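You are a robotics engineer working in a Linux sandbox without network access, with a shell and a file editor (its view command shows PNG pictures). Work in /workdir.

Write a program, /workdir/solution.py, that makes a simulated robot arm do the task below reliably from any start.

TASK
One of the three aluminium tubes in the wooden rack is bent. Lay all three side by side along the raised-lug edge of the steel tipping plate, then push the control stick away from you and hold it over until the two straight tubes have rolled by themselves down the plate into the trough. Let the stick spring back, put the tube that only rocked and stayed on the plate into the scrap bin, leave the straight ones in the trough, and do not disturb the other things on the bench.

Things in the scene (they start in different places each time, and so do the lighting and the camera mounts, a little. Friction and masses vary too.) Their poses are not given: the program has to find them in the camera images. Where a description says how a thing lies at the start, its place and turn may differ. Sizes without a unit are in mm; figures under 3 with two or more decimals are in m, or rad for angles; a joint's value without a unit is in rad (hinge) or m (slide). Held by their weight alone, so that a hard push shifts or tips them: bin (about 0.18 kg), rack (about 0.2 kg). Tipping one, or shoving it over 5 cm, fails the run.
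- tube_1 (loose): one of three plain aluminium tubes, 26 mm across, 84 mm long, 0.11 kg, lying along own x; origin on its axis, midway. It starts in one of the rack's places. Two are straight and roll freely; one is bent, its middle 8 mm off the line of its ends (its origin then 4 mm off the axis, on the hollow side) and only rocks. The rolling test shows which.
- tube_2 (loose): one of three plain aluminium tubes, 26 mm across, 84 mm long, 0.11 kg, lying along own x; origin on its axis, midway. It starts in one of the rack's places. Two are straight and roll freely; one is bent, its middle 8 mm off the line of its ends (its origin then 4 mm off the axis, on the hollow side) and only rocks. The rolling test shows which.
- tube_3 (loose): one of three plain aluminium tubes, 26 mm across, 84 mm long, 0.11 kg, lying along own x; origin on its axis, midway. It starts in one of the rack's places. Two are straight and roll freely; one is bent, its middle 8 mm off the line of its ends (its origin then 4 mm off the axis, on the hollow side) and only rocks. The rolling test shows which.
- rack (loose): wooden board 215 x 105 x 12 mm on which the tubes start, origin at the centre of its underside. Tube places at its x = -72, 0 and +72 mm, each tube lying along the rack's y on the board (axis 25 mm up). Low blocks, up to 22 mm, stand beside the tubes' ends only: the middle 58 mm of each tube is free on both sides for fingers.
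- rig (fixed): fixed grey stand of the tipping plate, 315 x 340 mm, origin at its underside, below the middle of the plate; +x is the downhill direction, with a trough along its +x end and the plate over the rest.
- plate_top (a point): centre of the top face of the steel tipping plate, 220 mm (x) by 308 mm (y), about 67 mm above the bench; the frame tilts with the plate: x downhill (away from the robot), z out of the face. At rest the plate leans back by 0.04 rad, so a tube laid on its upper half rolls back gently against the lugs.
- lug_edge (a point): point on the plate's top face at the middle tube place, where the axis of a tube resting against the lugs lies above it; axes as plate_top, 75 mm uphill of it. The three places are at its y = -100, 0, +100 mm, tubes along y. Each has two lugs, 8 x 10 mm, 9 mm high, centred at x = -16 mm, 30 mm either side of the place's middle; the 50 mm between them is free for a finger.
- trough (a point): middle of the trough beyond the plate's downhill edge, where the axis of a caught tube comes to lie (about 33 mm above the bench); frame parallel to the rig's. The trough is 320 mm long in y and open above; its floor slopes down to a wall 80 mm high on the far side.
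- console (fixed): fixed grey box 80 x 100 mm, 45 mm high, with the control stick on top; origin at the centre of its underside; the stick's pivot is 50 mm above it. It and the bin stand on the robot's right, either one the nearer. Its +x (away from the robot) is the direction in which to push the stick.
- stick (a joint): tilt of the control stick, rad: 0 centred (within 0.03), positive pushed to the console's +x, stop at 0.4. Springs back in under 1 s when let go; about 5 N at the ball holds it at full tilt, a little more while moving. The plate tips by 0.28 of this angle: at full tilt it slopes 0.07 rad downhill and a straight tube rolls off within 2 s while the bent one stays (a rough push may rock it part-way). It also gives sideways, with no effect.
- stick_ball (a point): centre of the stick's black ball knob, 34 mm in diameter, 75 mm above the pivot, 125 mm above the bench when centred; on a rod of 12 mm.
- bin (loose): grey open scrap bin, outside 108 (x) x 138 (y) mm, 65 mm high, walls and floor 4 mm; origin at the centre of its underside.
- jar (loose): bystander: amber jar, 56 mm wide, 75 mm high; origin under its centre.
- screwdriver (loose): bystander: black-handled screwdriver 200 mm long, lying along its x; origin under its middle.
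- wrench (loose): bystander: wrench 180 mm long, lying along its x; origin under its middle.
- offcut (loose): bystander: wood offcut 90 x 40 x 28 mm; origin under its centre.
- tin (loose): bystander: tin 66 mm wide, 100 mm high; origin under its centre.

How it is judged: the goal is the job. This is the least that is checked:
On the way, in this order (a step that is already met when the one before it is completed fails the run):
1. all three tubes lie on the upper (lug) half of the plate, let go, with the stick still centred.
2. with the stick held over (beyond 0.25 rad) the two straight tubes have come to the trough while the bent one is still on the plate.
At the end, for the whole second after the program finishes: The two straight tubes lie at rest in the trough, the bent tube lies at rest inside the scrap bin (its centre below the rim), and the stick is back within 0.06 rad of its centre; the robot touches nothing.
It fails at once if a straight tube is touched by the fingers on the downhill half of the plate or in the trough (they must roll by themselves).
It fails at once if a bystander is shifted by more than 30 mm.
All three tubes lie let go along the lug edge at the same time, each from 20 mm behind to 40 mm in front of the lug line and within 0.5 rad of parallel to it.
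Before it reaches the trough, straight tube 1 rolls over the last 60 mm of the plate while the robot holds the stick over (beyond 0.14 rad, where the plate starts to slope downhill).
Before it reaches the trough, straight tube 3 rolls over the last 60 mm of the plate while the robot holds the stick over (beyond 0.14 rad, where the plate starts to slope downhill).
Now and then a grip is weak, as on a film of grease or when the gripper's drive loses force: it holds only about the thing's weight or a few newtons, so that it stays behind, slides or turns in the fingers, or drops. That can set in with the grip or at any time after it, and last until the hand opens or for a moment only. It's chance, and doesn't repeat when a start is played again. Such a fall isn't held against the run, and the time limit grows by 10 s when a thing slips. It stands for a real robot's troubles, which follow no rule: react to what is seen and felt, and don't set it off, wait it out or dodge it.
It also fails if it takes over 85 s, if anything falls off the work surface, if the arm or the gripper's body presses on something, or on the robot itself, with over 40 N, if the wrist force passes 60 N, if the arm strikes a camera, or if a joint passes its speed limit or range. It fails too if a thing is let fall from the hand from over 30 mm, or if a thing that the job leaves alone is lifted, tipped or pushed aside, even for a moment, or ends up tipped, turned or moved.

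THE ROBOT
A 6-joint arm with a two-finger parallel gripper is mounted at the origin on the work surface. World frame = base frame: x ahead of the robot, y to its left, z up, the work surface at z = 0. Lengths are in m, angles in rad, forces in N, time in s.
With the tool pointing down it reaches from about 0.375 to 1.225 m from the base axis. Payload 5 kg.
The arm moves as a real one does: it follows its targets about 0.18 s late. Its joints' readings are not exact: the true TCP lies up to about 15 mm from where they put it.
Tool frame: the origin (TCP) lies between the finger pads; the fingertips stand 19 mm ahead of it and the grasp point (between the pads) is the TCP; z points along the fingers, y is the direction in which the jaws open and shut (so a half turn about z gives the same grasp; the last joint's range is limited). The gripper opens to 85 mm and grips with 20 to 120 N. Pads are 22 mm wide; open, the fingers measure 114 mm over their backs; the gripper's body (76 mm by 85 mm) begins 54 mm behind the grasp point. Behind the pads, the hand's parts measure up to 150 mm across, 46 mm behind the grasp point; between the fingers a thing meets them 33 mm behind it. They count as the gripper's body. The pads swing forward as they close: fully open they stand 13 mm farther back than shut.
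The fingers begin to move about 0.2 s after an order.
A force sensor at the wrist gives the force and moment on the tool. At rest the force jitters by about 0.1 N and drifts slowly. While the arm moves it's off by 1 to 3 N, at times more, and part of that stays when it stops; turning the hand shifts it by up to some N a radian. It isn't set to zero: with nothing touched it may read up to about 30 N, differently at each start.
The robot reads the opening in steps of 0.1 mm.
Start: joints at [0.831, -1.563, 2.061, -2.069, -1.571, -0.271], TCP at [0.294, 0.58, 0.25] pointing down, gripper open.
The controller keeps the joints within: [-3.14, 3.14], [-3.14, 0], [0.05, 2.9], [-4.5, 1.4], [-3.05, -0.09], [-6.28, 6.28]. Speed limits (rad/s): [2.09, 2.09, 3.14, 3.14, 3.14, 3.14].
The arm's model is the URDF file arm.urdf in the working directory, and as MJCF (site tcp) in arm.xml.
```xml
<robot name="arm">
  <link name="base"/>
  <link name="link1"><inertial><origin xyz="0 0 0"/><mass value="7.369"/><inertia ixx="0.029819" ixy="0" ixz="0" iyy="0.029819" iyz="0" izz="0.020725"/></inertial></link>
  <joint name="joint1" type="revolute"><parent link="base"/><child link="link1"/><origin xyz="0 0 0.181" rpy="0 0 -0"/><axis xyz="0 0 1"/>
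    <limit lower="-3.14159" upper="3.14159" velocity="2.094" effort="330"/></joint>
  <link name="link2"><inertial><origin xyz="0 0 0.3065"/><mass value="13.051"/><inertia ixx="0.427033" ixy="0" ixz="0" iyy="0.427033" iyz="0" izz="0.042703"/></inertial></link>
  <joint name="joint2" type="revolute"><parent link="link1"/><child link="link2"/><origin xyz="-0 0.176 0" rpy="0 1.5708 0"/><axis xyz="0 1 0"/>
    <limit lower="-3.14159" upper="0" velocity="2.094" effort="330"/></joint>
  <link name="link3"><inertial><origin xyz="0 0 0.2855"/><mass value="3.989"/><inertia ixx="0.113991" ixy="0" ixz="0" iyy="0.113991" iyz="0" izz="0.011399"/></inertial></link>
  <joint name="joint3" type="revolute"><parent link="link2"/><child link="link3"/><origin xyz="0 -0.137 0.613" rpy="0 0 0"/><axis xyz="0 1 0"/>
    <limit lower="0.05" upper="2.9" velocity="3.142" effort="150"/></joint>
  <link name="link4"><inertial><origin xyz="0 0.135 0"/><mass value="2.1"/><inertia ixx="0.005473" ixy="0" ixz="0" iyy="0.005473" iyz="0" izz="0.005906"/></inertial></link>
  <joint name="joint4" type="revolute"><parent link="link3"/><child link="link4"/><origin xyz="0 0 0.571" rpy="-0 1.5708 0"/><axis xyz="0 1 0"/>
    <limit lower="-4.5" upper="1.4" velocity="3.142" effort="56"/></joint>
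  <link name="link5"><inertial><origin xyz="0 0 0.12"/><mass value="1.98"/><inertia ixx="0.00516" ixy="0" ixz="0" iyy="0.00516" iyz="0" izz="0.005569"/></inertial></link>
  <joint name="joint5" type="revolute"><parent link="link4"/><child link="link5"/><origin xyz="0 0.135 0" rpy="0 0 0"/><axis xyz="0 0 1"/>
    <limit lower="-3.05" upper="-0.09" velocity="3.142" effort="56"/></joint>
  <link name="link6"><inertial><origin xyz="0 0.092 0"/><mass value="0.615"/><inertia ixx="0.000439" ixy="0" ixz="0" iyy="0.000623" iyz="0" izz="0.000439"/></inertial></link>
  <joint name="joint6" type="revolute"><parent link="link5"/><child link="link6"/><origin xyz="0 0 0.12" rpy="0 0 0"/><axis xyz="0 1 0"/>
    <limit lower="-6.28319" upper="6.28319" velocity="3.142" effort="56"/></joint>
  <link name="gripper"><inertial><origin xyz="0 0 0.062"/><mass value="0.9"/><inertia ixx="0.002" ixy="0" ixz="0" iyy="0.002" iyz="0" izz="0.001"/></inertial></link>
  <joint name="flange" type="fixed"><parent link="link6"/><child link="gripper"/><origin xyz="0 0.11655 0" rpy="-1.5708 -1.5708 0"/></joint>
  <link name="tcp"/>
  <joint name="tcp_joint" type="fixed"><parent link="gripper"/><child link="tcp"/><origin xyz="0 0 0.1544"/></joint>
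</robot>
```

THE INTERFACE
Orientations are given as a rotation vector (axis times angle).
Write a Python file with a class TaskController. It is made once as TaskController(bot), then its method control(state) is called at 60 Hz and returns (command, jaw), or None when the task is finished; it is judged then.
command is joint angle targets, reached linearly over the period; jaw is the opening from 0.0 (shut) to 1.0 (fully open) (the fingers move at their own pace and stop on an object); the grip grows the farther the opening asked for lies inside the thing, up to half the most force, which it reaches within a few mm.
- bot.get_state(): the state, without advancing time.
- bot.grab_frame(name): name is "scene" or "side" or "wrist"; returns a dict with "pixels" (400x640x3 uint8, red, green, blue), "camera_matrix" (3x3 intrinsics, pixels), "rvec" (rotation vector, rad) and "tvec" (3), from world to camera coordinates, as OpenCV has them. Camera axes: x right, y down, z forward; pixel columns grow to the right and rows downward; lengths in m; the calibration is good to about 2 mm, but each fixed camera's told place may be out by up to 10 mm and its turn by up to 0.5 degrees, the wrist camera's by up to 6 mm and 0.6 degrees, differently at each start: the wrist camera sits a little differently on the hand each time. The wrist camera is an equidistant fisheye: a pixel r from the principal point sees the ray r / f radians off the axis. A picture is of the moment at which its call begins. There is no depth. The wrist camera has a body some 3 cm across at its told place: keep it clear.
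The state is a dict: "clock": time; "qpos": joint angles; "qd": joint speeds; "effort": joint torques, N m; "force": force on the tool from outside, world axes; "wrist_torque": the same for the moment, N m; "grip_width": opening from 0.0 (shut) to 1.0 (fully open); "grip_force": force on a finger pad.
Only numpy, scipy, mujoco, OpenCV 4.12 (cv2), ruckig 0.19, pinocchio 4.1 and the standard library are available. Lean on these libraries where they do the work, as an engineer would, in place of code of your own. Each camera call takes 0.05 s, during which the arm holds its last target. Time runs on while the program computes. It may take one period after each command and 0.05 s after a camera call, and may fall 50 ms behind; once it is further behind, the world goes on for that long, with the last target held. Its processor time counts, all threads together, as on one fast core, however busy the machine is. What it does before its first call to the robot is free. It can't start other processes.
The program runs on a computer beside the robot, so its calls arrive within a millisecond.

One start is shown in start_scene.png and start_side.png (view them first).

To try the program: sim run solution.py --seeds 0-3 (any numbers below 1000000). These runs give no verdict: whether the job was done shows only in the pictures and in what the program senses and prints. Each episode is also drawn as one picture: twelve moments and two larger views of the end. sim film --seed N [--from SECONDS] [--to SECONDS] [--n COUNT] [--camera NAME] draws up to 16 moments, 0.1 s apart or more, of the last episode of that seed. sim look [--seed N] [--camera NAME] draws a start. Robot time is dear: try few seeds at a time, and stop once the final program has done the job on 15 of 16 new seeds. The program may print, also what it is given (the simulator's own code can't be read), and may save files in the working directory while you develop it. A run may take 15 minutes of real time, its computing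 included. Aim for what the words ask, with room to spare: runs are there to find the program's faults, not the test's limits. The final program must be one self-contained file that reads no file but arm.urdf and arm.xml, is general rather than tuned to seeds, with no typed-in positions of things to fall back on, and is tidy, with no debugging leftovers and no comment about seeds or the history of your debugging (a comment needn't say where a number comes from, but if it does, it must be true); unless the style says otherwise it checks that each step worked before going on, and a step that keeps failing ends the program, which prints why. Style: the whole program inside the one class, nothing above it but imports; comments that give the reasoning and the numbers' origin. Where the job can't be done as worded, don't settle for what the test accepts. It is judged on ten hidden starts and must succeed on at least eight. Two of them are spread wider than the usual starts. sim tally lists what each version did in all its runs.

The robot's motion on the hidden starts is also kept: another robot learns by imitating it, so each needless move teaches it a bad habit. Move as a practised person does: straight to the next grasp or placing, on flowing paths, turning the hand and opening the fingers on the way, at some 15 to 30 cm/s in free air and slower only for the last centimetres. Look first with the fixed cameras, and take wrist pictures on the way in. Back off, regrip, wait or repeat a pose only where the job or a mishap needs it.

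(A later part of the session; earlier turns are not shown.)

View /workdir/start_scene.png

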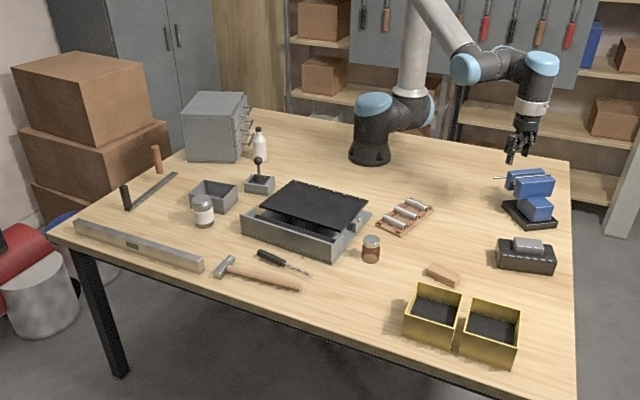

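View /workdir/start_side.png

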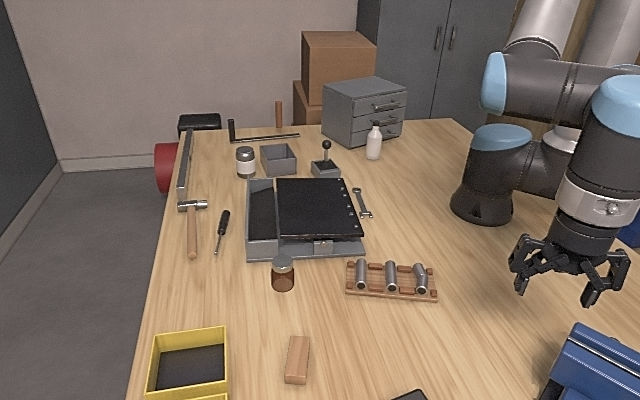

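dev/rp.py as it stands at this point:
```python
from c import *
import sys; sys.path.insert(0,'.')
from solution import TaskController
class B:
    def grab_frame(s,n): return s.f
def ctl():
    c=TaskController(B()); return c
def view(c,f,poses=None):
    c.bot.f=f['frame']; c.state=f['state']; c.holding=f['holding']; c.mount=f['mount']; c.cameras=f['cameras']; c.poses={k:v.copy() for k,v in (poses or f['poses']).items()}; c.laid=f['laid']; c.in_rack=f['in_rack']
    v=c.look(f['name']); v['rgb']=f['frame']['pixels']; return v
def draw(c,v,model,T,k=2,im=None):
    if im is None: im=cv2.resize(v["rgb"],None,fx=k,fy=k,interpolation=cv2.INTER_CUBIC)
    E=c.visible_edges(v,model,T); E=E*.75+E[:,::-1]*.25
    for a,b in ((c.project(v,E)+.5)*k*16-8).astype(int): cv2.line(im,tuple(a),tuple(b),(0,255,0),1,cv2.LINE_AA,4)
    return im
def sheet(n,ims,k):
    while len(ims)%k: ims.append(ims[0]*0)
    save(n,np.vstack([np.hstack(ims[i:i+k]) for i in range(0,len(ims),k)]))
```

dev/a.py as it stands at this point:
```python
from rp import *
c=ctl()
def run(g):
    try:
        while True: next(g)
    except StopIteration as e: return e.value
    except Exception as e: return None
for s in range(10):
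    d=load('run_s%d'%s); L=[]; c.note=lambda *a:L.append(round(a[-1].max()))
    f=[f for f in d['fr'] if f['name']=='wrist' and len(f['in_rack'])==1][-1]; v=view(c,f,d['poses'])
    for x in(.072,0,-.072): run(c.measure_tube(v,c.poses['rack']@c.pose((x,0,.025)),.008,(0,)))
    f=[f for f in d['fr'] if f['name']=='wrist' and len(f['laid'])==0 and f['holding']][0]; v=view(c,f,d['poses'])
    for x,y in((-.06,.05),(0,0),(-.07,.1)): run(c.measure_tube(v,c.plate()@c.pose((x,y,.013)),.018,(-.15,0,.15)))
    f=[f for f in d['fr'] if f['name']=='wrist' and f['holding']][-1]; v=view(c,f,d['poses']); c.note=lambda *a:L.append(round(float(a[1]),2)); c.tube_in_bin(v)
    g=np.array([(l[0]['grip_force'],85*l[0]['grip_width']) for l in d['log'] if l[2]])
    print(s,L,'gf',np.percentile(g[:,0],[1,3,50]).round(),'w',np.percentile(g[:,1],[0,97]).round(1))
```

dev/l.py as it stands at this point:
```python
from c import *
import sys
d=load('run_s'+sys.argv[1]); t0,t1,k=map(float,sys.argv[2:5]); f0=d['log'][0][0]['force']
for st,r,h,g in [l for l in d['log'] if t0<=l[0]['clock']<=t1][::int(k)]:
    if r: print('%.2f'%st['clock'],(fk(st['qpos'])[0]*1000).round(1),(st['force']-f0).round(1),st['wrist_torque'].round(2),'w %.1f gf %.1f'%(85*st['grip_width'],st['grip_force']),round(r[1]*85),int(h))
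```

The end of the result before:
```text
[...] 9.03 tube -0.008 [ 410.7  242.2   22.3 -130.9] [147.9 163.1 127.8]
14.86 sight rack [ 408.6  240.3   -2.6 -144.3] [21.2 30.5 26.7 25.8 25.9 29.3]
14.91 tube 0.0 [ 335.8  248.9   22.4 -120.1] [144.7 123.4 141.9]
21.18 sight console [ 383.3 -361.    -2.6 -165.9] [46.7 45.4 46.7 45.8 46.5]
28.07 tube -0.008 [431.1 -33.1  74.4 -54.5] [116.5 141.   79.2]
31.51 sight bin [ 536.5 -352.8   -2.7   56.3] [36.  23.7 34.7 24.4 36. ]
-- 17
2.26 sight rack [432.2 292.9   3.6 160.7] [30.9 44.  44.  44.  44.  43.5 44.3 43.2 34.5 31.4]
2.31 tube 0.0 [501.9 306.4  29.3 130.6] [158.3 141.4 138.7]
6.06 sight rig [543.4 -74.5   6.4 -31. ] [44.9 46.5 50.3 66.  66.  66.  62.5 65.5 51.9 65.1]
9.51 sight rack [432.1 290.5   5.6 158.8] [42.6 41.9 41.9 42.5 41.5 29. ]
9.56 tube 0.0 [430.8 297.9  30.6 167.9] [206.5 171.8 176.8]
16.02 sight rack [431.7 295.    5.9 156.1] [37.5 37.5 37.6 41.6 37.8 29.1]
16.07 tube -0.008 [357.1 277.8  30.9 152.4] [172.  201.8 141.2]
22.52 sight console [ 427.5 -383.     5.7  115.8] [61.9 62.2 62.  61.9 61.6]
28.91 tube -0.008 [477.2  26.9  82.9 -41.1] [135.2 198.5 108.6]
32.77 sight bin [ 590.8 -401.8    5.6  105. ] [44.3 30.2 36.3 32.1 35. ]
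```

```bash
cd /workdir; cat > dev/a.py <<'E'
from rp import *
c=ctl(); ims=[]
for s,t,n in((16,5.7,'rig'),(11,5.7,'rig'),(15,2.2,'rack'),(15,15.0,'rack'),(11,2.2,'rack'),(11,27.7,'rig')):
    d=load('run_s%d'%s); f=min([f for f in d['fr'] if f['name']=='wrist'],key=lambda f:abs(f['state']['clock']-t))
    v=view(c,dict(f,mount=d['fr'][-1]['mount'])); ims.append(cv2.resize(draw(c,v,c.models[n],d['poses'][n],2),(960,600)))
sheet('a',ims,2)
E
python dev/a.py; python dev/l.py 11 28.6 30.2 4;python dev/l.py 12 3.6 5 4
```

View /tmp/a.png

```text
28.61 [447.5 -54.3 110.4] [-0.7  0.2 -0. ] [-0.14 -0.05  0.09] w 48.0 gf 0.0 48 0
28.68 [447.5 -54.2 106. ] [-0.   0.3  0.1] [-0.13 -0.06  0.09] w 48.0 gf 0.0 48 0
28.74 [447.4 -54.2 102. ] [ 0.2  0.  -0.5] [-0.14 -0.05  0.08] w 48.0 gf 0.0 48 0
28.81 [447.4 -54.2  98.6] [ 0.1 -0.4 -0.5] [-0.14 -0.05  0.09] w 48.0 gf 0.0 48 0
28.88 [447.3 -54.2  96.3] [ 0.3 -0.7  0. ] [-0.15 -0.06  0.1 ] w 48.0 gf 0.0 48 0
28.94 [447.3 -54.2  95. ] [ 0.4 -0.2 -0.3] [-0.15 -0.05  0.09] w 48.0 gf 0.0 14 0
29.01 [447.3 -54.2  94.2] [-0.3  0.2 -0. ] [-0.14 -0.06  0.1 ] w 48.0 gf 0.0 14 0
29.07 [447.4 -54.2  93.8] [-0.2 -0.2  0.1] [-0.14 -0.06  0.1 ] w 48.0 gf 0.0 14 0
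29.14 [447.4 -54.2  93.7] [-0.1 -0.2 -0.1] [-0.15 -0.06  0.09] w 46.6 gf 0.0 14 0
29.21 [447.4 -54.2  93.5] [-0.1 -0.1  0.4] [-0.14 -0.06  0.1 ] w 37.2 gf 0.0 14 0
29.27 [447.4 -54.2  93.5] [-5.5 -1.2  1.3] [-0.34  1.31  0.12] w 27.4 gf 2.5 14 0
29.34 [447.5 -54.3  93.6] [-0.1 -0.2  1.5] [-0.18 -0.06  0.1 ] w 24.2 gf 57.5 14 1
29.41 [447.4 -54.3  93.6] [-0.  -0.2  0.6] [-0.2  -0.1   0.09] w 24.2 gf 57.5 14 1
29.48 [447.4 -54.2  93.9] [ 0.3 -0.4 -1.2] [-0.16 -0.07  0.09] w 24.1 gf 59.1 14 1
29.54 [447.2 -54.1  95.2] [-0.1  0.1 -1.4] [-0.13 -0.05  0.1 ] w 25.5 gf 26.5 14 1
29.61 [447.2 -54.1  98.5] [ 0.2 -0.3 -2.5] [-0.08 -0.05  0.1 ] w 25.7 gf 20.9 14 1
29.68 [447.2 -54.1 104.1] [-0.2  0.2 -0.9] [-0.17 -0.09  0.1 ] w 25.2 gf 3.3 14 1
29.74 [447.5 -54.4 111.9] [-0.3  0.5 -0.9] [-0.14 -0.08  0.1 ] w 15.5 gf 0.0 48 0
29.81 [447.5 -54.8 120.1] [0.7 0.8 1.6] [-0.15 -0.06  0.09] w 14.0 gf 0.0 48 0
29.88 [447.6 -55.1 126.1] [0.2 0.3 1.7] [-0.15 -0.07  0.1 ] w 14.0 gf 0.0 48 0
29.94 [447.5 -55.3 129.7] [-0.3  0.1  0.9] [-0.14 -0.06  0.09] w 15.4 gf 0.0 48 0
30.01 [447.3 -55.3 131.6] [-0.   0.1  0.7] [-0.14 -0.05  0.1 ] w 24.8 gf 0.0 48 0
30.07 [447.2 -55.4 132.6] [-0.2  0.1  0.4] [-0.14 -0.05  0.09] w 34.7 gf 0.0 48 0
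30.14 [447.2 -55.4 133.1] [-0.4 -0.1  0. ] [-0.14 -0.05  0.1 ] w 44.5 gf 0.0 48 0
3.60 [653.7 303.2  51.9] [-0.3  0.1 -0.4] [-0.86  0.1  -0.6 ] w 48.0 gf 0.0 48 0
3.67 [653.7 303.2  48.4] [ 0.  -0.1  0.4] [-0.86  0.1  -0.6 ] w 48.0 gf 0.0 48 0
3.73 [653.7 303.1  45.7] [-0.5 -0.2 -0.4] [-0.86  0.08 -0.6 ] w 48.0 gf 0.0 48 0
3.80 [653.7 303.1  44.2] [-0.4  0.1 -0.3] [-0.86  0.08 -0.6 ] w 48.0 gf 0.0 14 0
3.87 [653.7 303.1  43.4] [-0.3  0.2 -0.3] [-0.87  0.08 -0.6 ] w 48.0 gf 0.0 14 0
3.93 [653.7 303.2  42.9] [-0.2  0.3 -0.1] [-0.86  0.08 -0.6 ] w 48.0 gf 0.0 14 0
4.00 [653.7 303.2  42.7] [-0.3  0.4  0.2] [-0.87  0.09 -0.59] w 48.0 gf 0.0 14 0
4.07 [653.7 303.1  42.6] [-0.2  0.3 -0.3] [-0.86  0.08 -0.6 ] w 39.7 gf 0.0 14 0
4.13 [653.8 303.2  42.6] [-0.4  0.1 -0.2] [-0.86  0.06 -0.59] w 29.9 gf 0.0 14 0
4.20 [654.  303.2  42.8] [-0.7  0.3  3.8] [-0.9   0.31 -0.6 ] w 23.7 gf 59.6 14 1
4.27 [654.  303.2  42.7] [-1.  -0.1  4.1] [-0.94  0.25 -0.6 ] w 23.7 gf 59.6 14 1
4.33 [654.  303.2  42.9] [ 0.1  0.2 -0.5] [-0.85  0.01 -0.6 ] w 23.7 gf 59.2 14 1
4.40 [653.7 303.1  43.4] [ 0.   0.2 -1.7] [-0.86  0.09 -0.6 ] w 23.7 gf 59.2 14 1
4.47 [653.5 303.1  45.6] [-0.1  0.  -1.3] [-0.87  0.08 -0.6 ] w 25.5 gf 9.5 14 1
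4.53 [653.5 303.1  50.3] [-0.5 -0.1 -0.8] [-0.86  0.07 -0.6 ] w 25.6 gf 3.1 14 1
4.60 [653.6 303.1  58.1] [-0.2  0.1 -0.2] [-0.84  0.07 -0.59] w 19.9 gf 0.5 48 0
4.67 [653.6 302.9  68. ] [-0.1 -0.3 -0.1] [-0.86  0.09 -0.61] w 14.1 gf 0.0 48 0
4.73 [653.8 302.6  76.5] [-0.2  0.2  0.4] [-0.87  0.07 -0.6 ] w 14.0 gf 0.0 48 0
4.80 [653.7 302.4  81.6] [-0.2  0.1  0.3] [-0.87  0.08 -0.59] w 14.0 gf 0.0 48 0
4.87 [653.5 302.2  84.4] [-0.2  0.   0.3] [-0.86  0.09 -0.58] w 22.3 gf 0.0 48 0
4.93 [653.4 302.1  85.9] [-0.1  0.3  0.3] [-0.86  0.09 -0.61] w 32.2 gf 0.0 48 0
5.00 [653.3 302.1  86.6] [ 0.  -0.2  0.2] [-0.86  0.1  -0.6 ] w 42.1 gf 0.0 48 0
```

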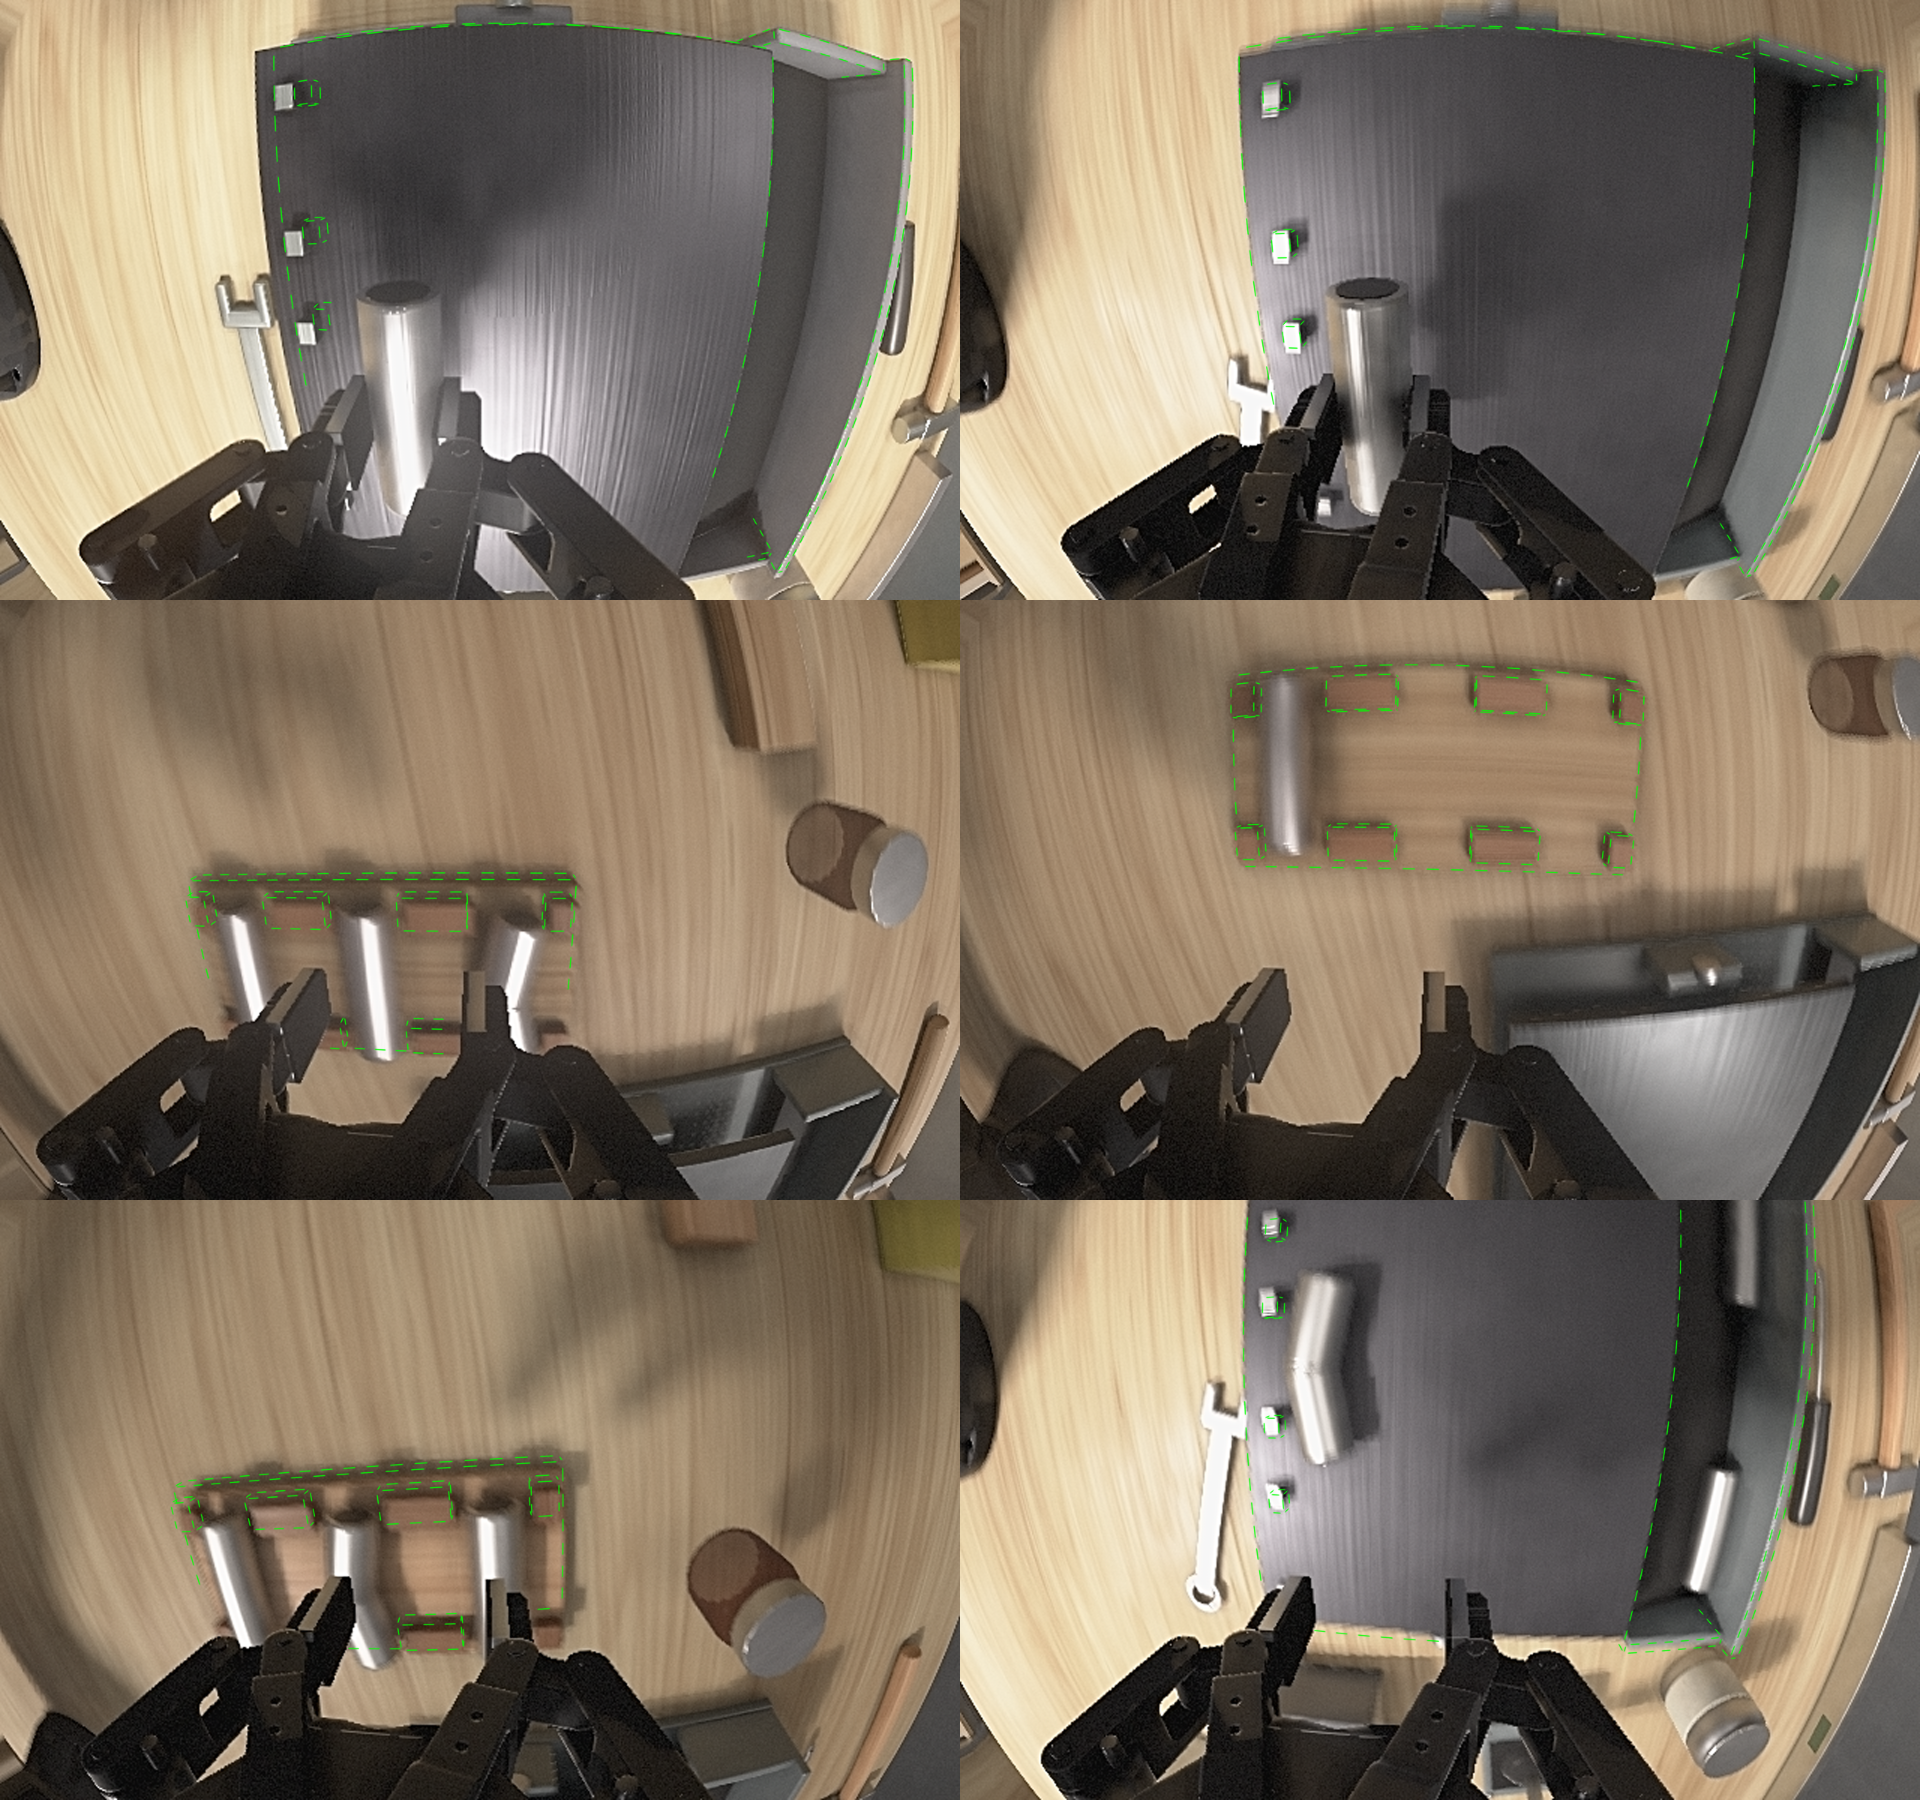

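```bash
cd /workdir; cat > dev/a.py <<'E'
from rp import *
c=ctl(); box=c.box; pl=c.pose((0,0,.067),pitch=-.04)
lugs=[box((-95,-87),(y-5,y+5),(0,9),pl) for y in(-130,-70,-30,30,70,130)]; P=[box((-110,110),(-154,154),(-8,0),pl)]
R=c.models['rig']
LE=c.box_edges(lugs,.014); LT=LE[c.apply(np.linalg.inv(pl),LE)[...,2].min(1)>.008]
side=[box((116,192),(160*k,167*k),(9,64)) for k in(-1,1)]
probe=dict(grey=c.grid((-104,-98),np.linspace(-140,140,9),(63,))/1000,wood=c.grid((-118,-124),np.linspace(-140,140,9),(63,))/1000)
var=dict(full=R,plate=dict(R,edges=np.r_[c.box_edges(P,.012),LT,LT,LT],**probe),mix=dict(R,edges=np.r_[c.box_edges(P,.01),LT,LT,LT,c.box_edges(side+[box((192,199),(-167,167),(9,80))],.035)],**probe))
def run(g):
    try:
        while True: next(g)
    except StopIteration as e: return e.value
for s in range(18):
    d=load('run_s%d'%s); f=[f for f in d['fr'] if f['name']=='wrist' and len(f['laid'])==0 and f['holding']][0]; out='%2d rack %.1f'%(s,f['poses']['rack'][2,3]*1000)
    for k,m in var.items():
        view(c,f); c.models['rig']=m; c.sighted={'rack'}; L=[]; c.note=lambda *a:L.append(a); run(c.sight('rig')); q=L[0][-1]
        out+=' | %s %s %d n%d'%(k,(1000*c.flat(c.plate()@c.pose((-.07,-.05,0)))).round(1),q.max(),(q[:6]>q.max()-2).sum())
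    print(out)
E
OMP_NUM_THREADS=1 python dev/a.py
```

```text
 0 rack 5.7 | full [426.5 -73.4  69.9 -95.3] 59 n5 | plate [425.8 -73.3  69.7 -97. ] 78 n6 | mix [426.3 -73.4  69.8 -95.6] 72 n6
 1 rack 5.6 | full [481.1 -31.9  69.   93.8] 59 n2 | plate [480.3 -31.7  69.2  91.6] 76 n6 | mix [481.  -31.7  69.3  92.3] 72 n6
 2 rack 5.1 | full [468.2 -53.3  69.5 -85.5] 63 n4 | plate [467.4 -53.4  69.4 -86.7] 71 n6 | mix [467.9 -53.4  69.4 -85.5] 70 n6
 3 rack 6.3 | full [448.4 -10.9  69.   16.4] 66 n4 | plate [448.5 -11.2  69.1  14.3] 77 n6 | mix [448.5 -11.   69.2  15.4] 72 n5
 4 rack 7.1 | full [458.   18.6  70.6 -79.5] 65 n1 | plate [457.   18.5  69.7 -78.7] 76 n5 | mix [458.4  18.2  70.6 -77.6] 70 n3
 5 rack 5.8 | full [440.  -50.1  70.  -47. ] 65 n4 | plate [439.6 -50.2  70.2 -50.2] 76 n6 | mix [439.6 -50.1  70.1 -48.4] 74 n4
 6 rack 6.5 | full [472.8 -46.3  69.7 -23. ] 71 n3 | plate [472.  -46.2  69.8 -24.5] 83 n6 | mix [472.6 -46.2  69.8 -23.5] 77 n6
 7 rack 6.9 | full [457.4 -84.3  69.4 -49.6] 71 n2 | plate [457.4 -84.4  69.5 -51.5] 83 n5 | mix [457.5 -84.2  69.7 -50.4] 80 n6
 8 rack 4.0 | full [ 444.4 -106.2   66.7   52.6] 65 n3 | plate [ 444.6 -106.6   66.9   54.9] 68 n6 | mix [ 444.6 -106.5   66.7   54.5] 67 n5
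 9 rack 5.6 | full [448.2  -9.6  69.4  55.3] 55 n4 | plate [446.9  -9.7  69.   54.3] 62 n6 | mix [448.2  -9.8  69.5  55.5] 61 n4
10 rack 5.4 | full [468.6  25.5  69.1 -67.5] 65 n5 | plate [467.9  25.4  68.8 -66.8] 81 n5 | mix [468.5  25.3  68.9 -66.6] 76 n5
11 rack 2.9 | full [ 440.7 -103.4   69.4 -103.4] 52 n2 | plate [ 441.  -102.5   68.6  -97.8] 59 n4 | mix [ 441.1 -102.5   68.7  -98.2] 57 n4
12 rack 6.5 | full [468.5 -20.9  68.5 -68.4] 75 n4 | plate [468.4 -20.9  68.8 -68.4] 86 n6 | mix [468.5 -20.8  68.7 -68.1] 85 n5
13 rack 6.6 | full [484.5  -6.3  70.6 -48.7] 64 n4 | plate [483.3  -6.2  70.  -51.2] 75 n6 | mix [484.   -6.3  70.4 -49.8] 70 n4
14 rack 6.6 | full [455.2 -76.7  68.9  70.8] 61 n4 | plate [455.4 -76.7  69.1  70.1] 81 n6 | mix [455.3 -76.8  69.1  70.2] 76 n6
15 rack 4.8 | full [468.  -77.7  69.6 -96.6] 52 n4 | plate [468.1 -77.8  69.2 -93.2] 62 n4 | mix [467.9 -77.6  69.4 -95.2] 60 n6
16 rack 7.4 | full [433.2 -84.   61.6 -35.6] 56 n0 | plate [431.5 -86.2  71.  -31.6] 81 n6 | mix [431.6 -86.4  70.8 -32.2] 75 n5
17 rack 4.3 | full [ 470.4 -121.7   69.8  -30.9] 65 n3 | plate [ 469.6 -121.5   70.   -35.3] 80 n6 | mix [ 469.9 -121.5   69.9  -33.5] 74 n4
```

```bash
cd /workdir; cat > dev/a.py <<'E'
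from rp import *
c=ctl(); ims=[]
for s in (2,4,8):
    d=load('run_s%d'%s)
    f=[f for f in d['fr'] if f['name']=='wrist' and len(f['laid'])==0 and f['holding']][0]; v=view(c,f,d['poses']); m=c.tube_model(0)
    T,sc=c.search([v],m,c.plate()@c.pose((-.07,.1,.013)),.018,turns=(-.15,0,.15),step=.002); T,q=c.fit(v,m,T,(3,3)); print(sc,q); ims.append(draw(c,v,m,T,1))
    f=[f for f in d['fr'] if f['name']=='wrist' and f['holding']][-1]; v=view(c,f,d['poses']); T=c.tube_in_bin(v); ims.append(draw(c,v,m,T,1))
    f=d['fr'][-1]; v=view(c,f,d['poses']); T=c.tube_in_bin(v); ims.append(draw(c,v,m,T,1))
sheet('a',ims,3)
E
OMP_NUM_THREADS=1 python dev/a.py
```

View /tmp/a.png

```text
1.1095246 0.4330974638966796
1.0531237 0.5243221681063932
1.0037884 0.38491014547307884
```

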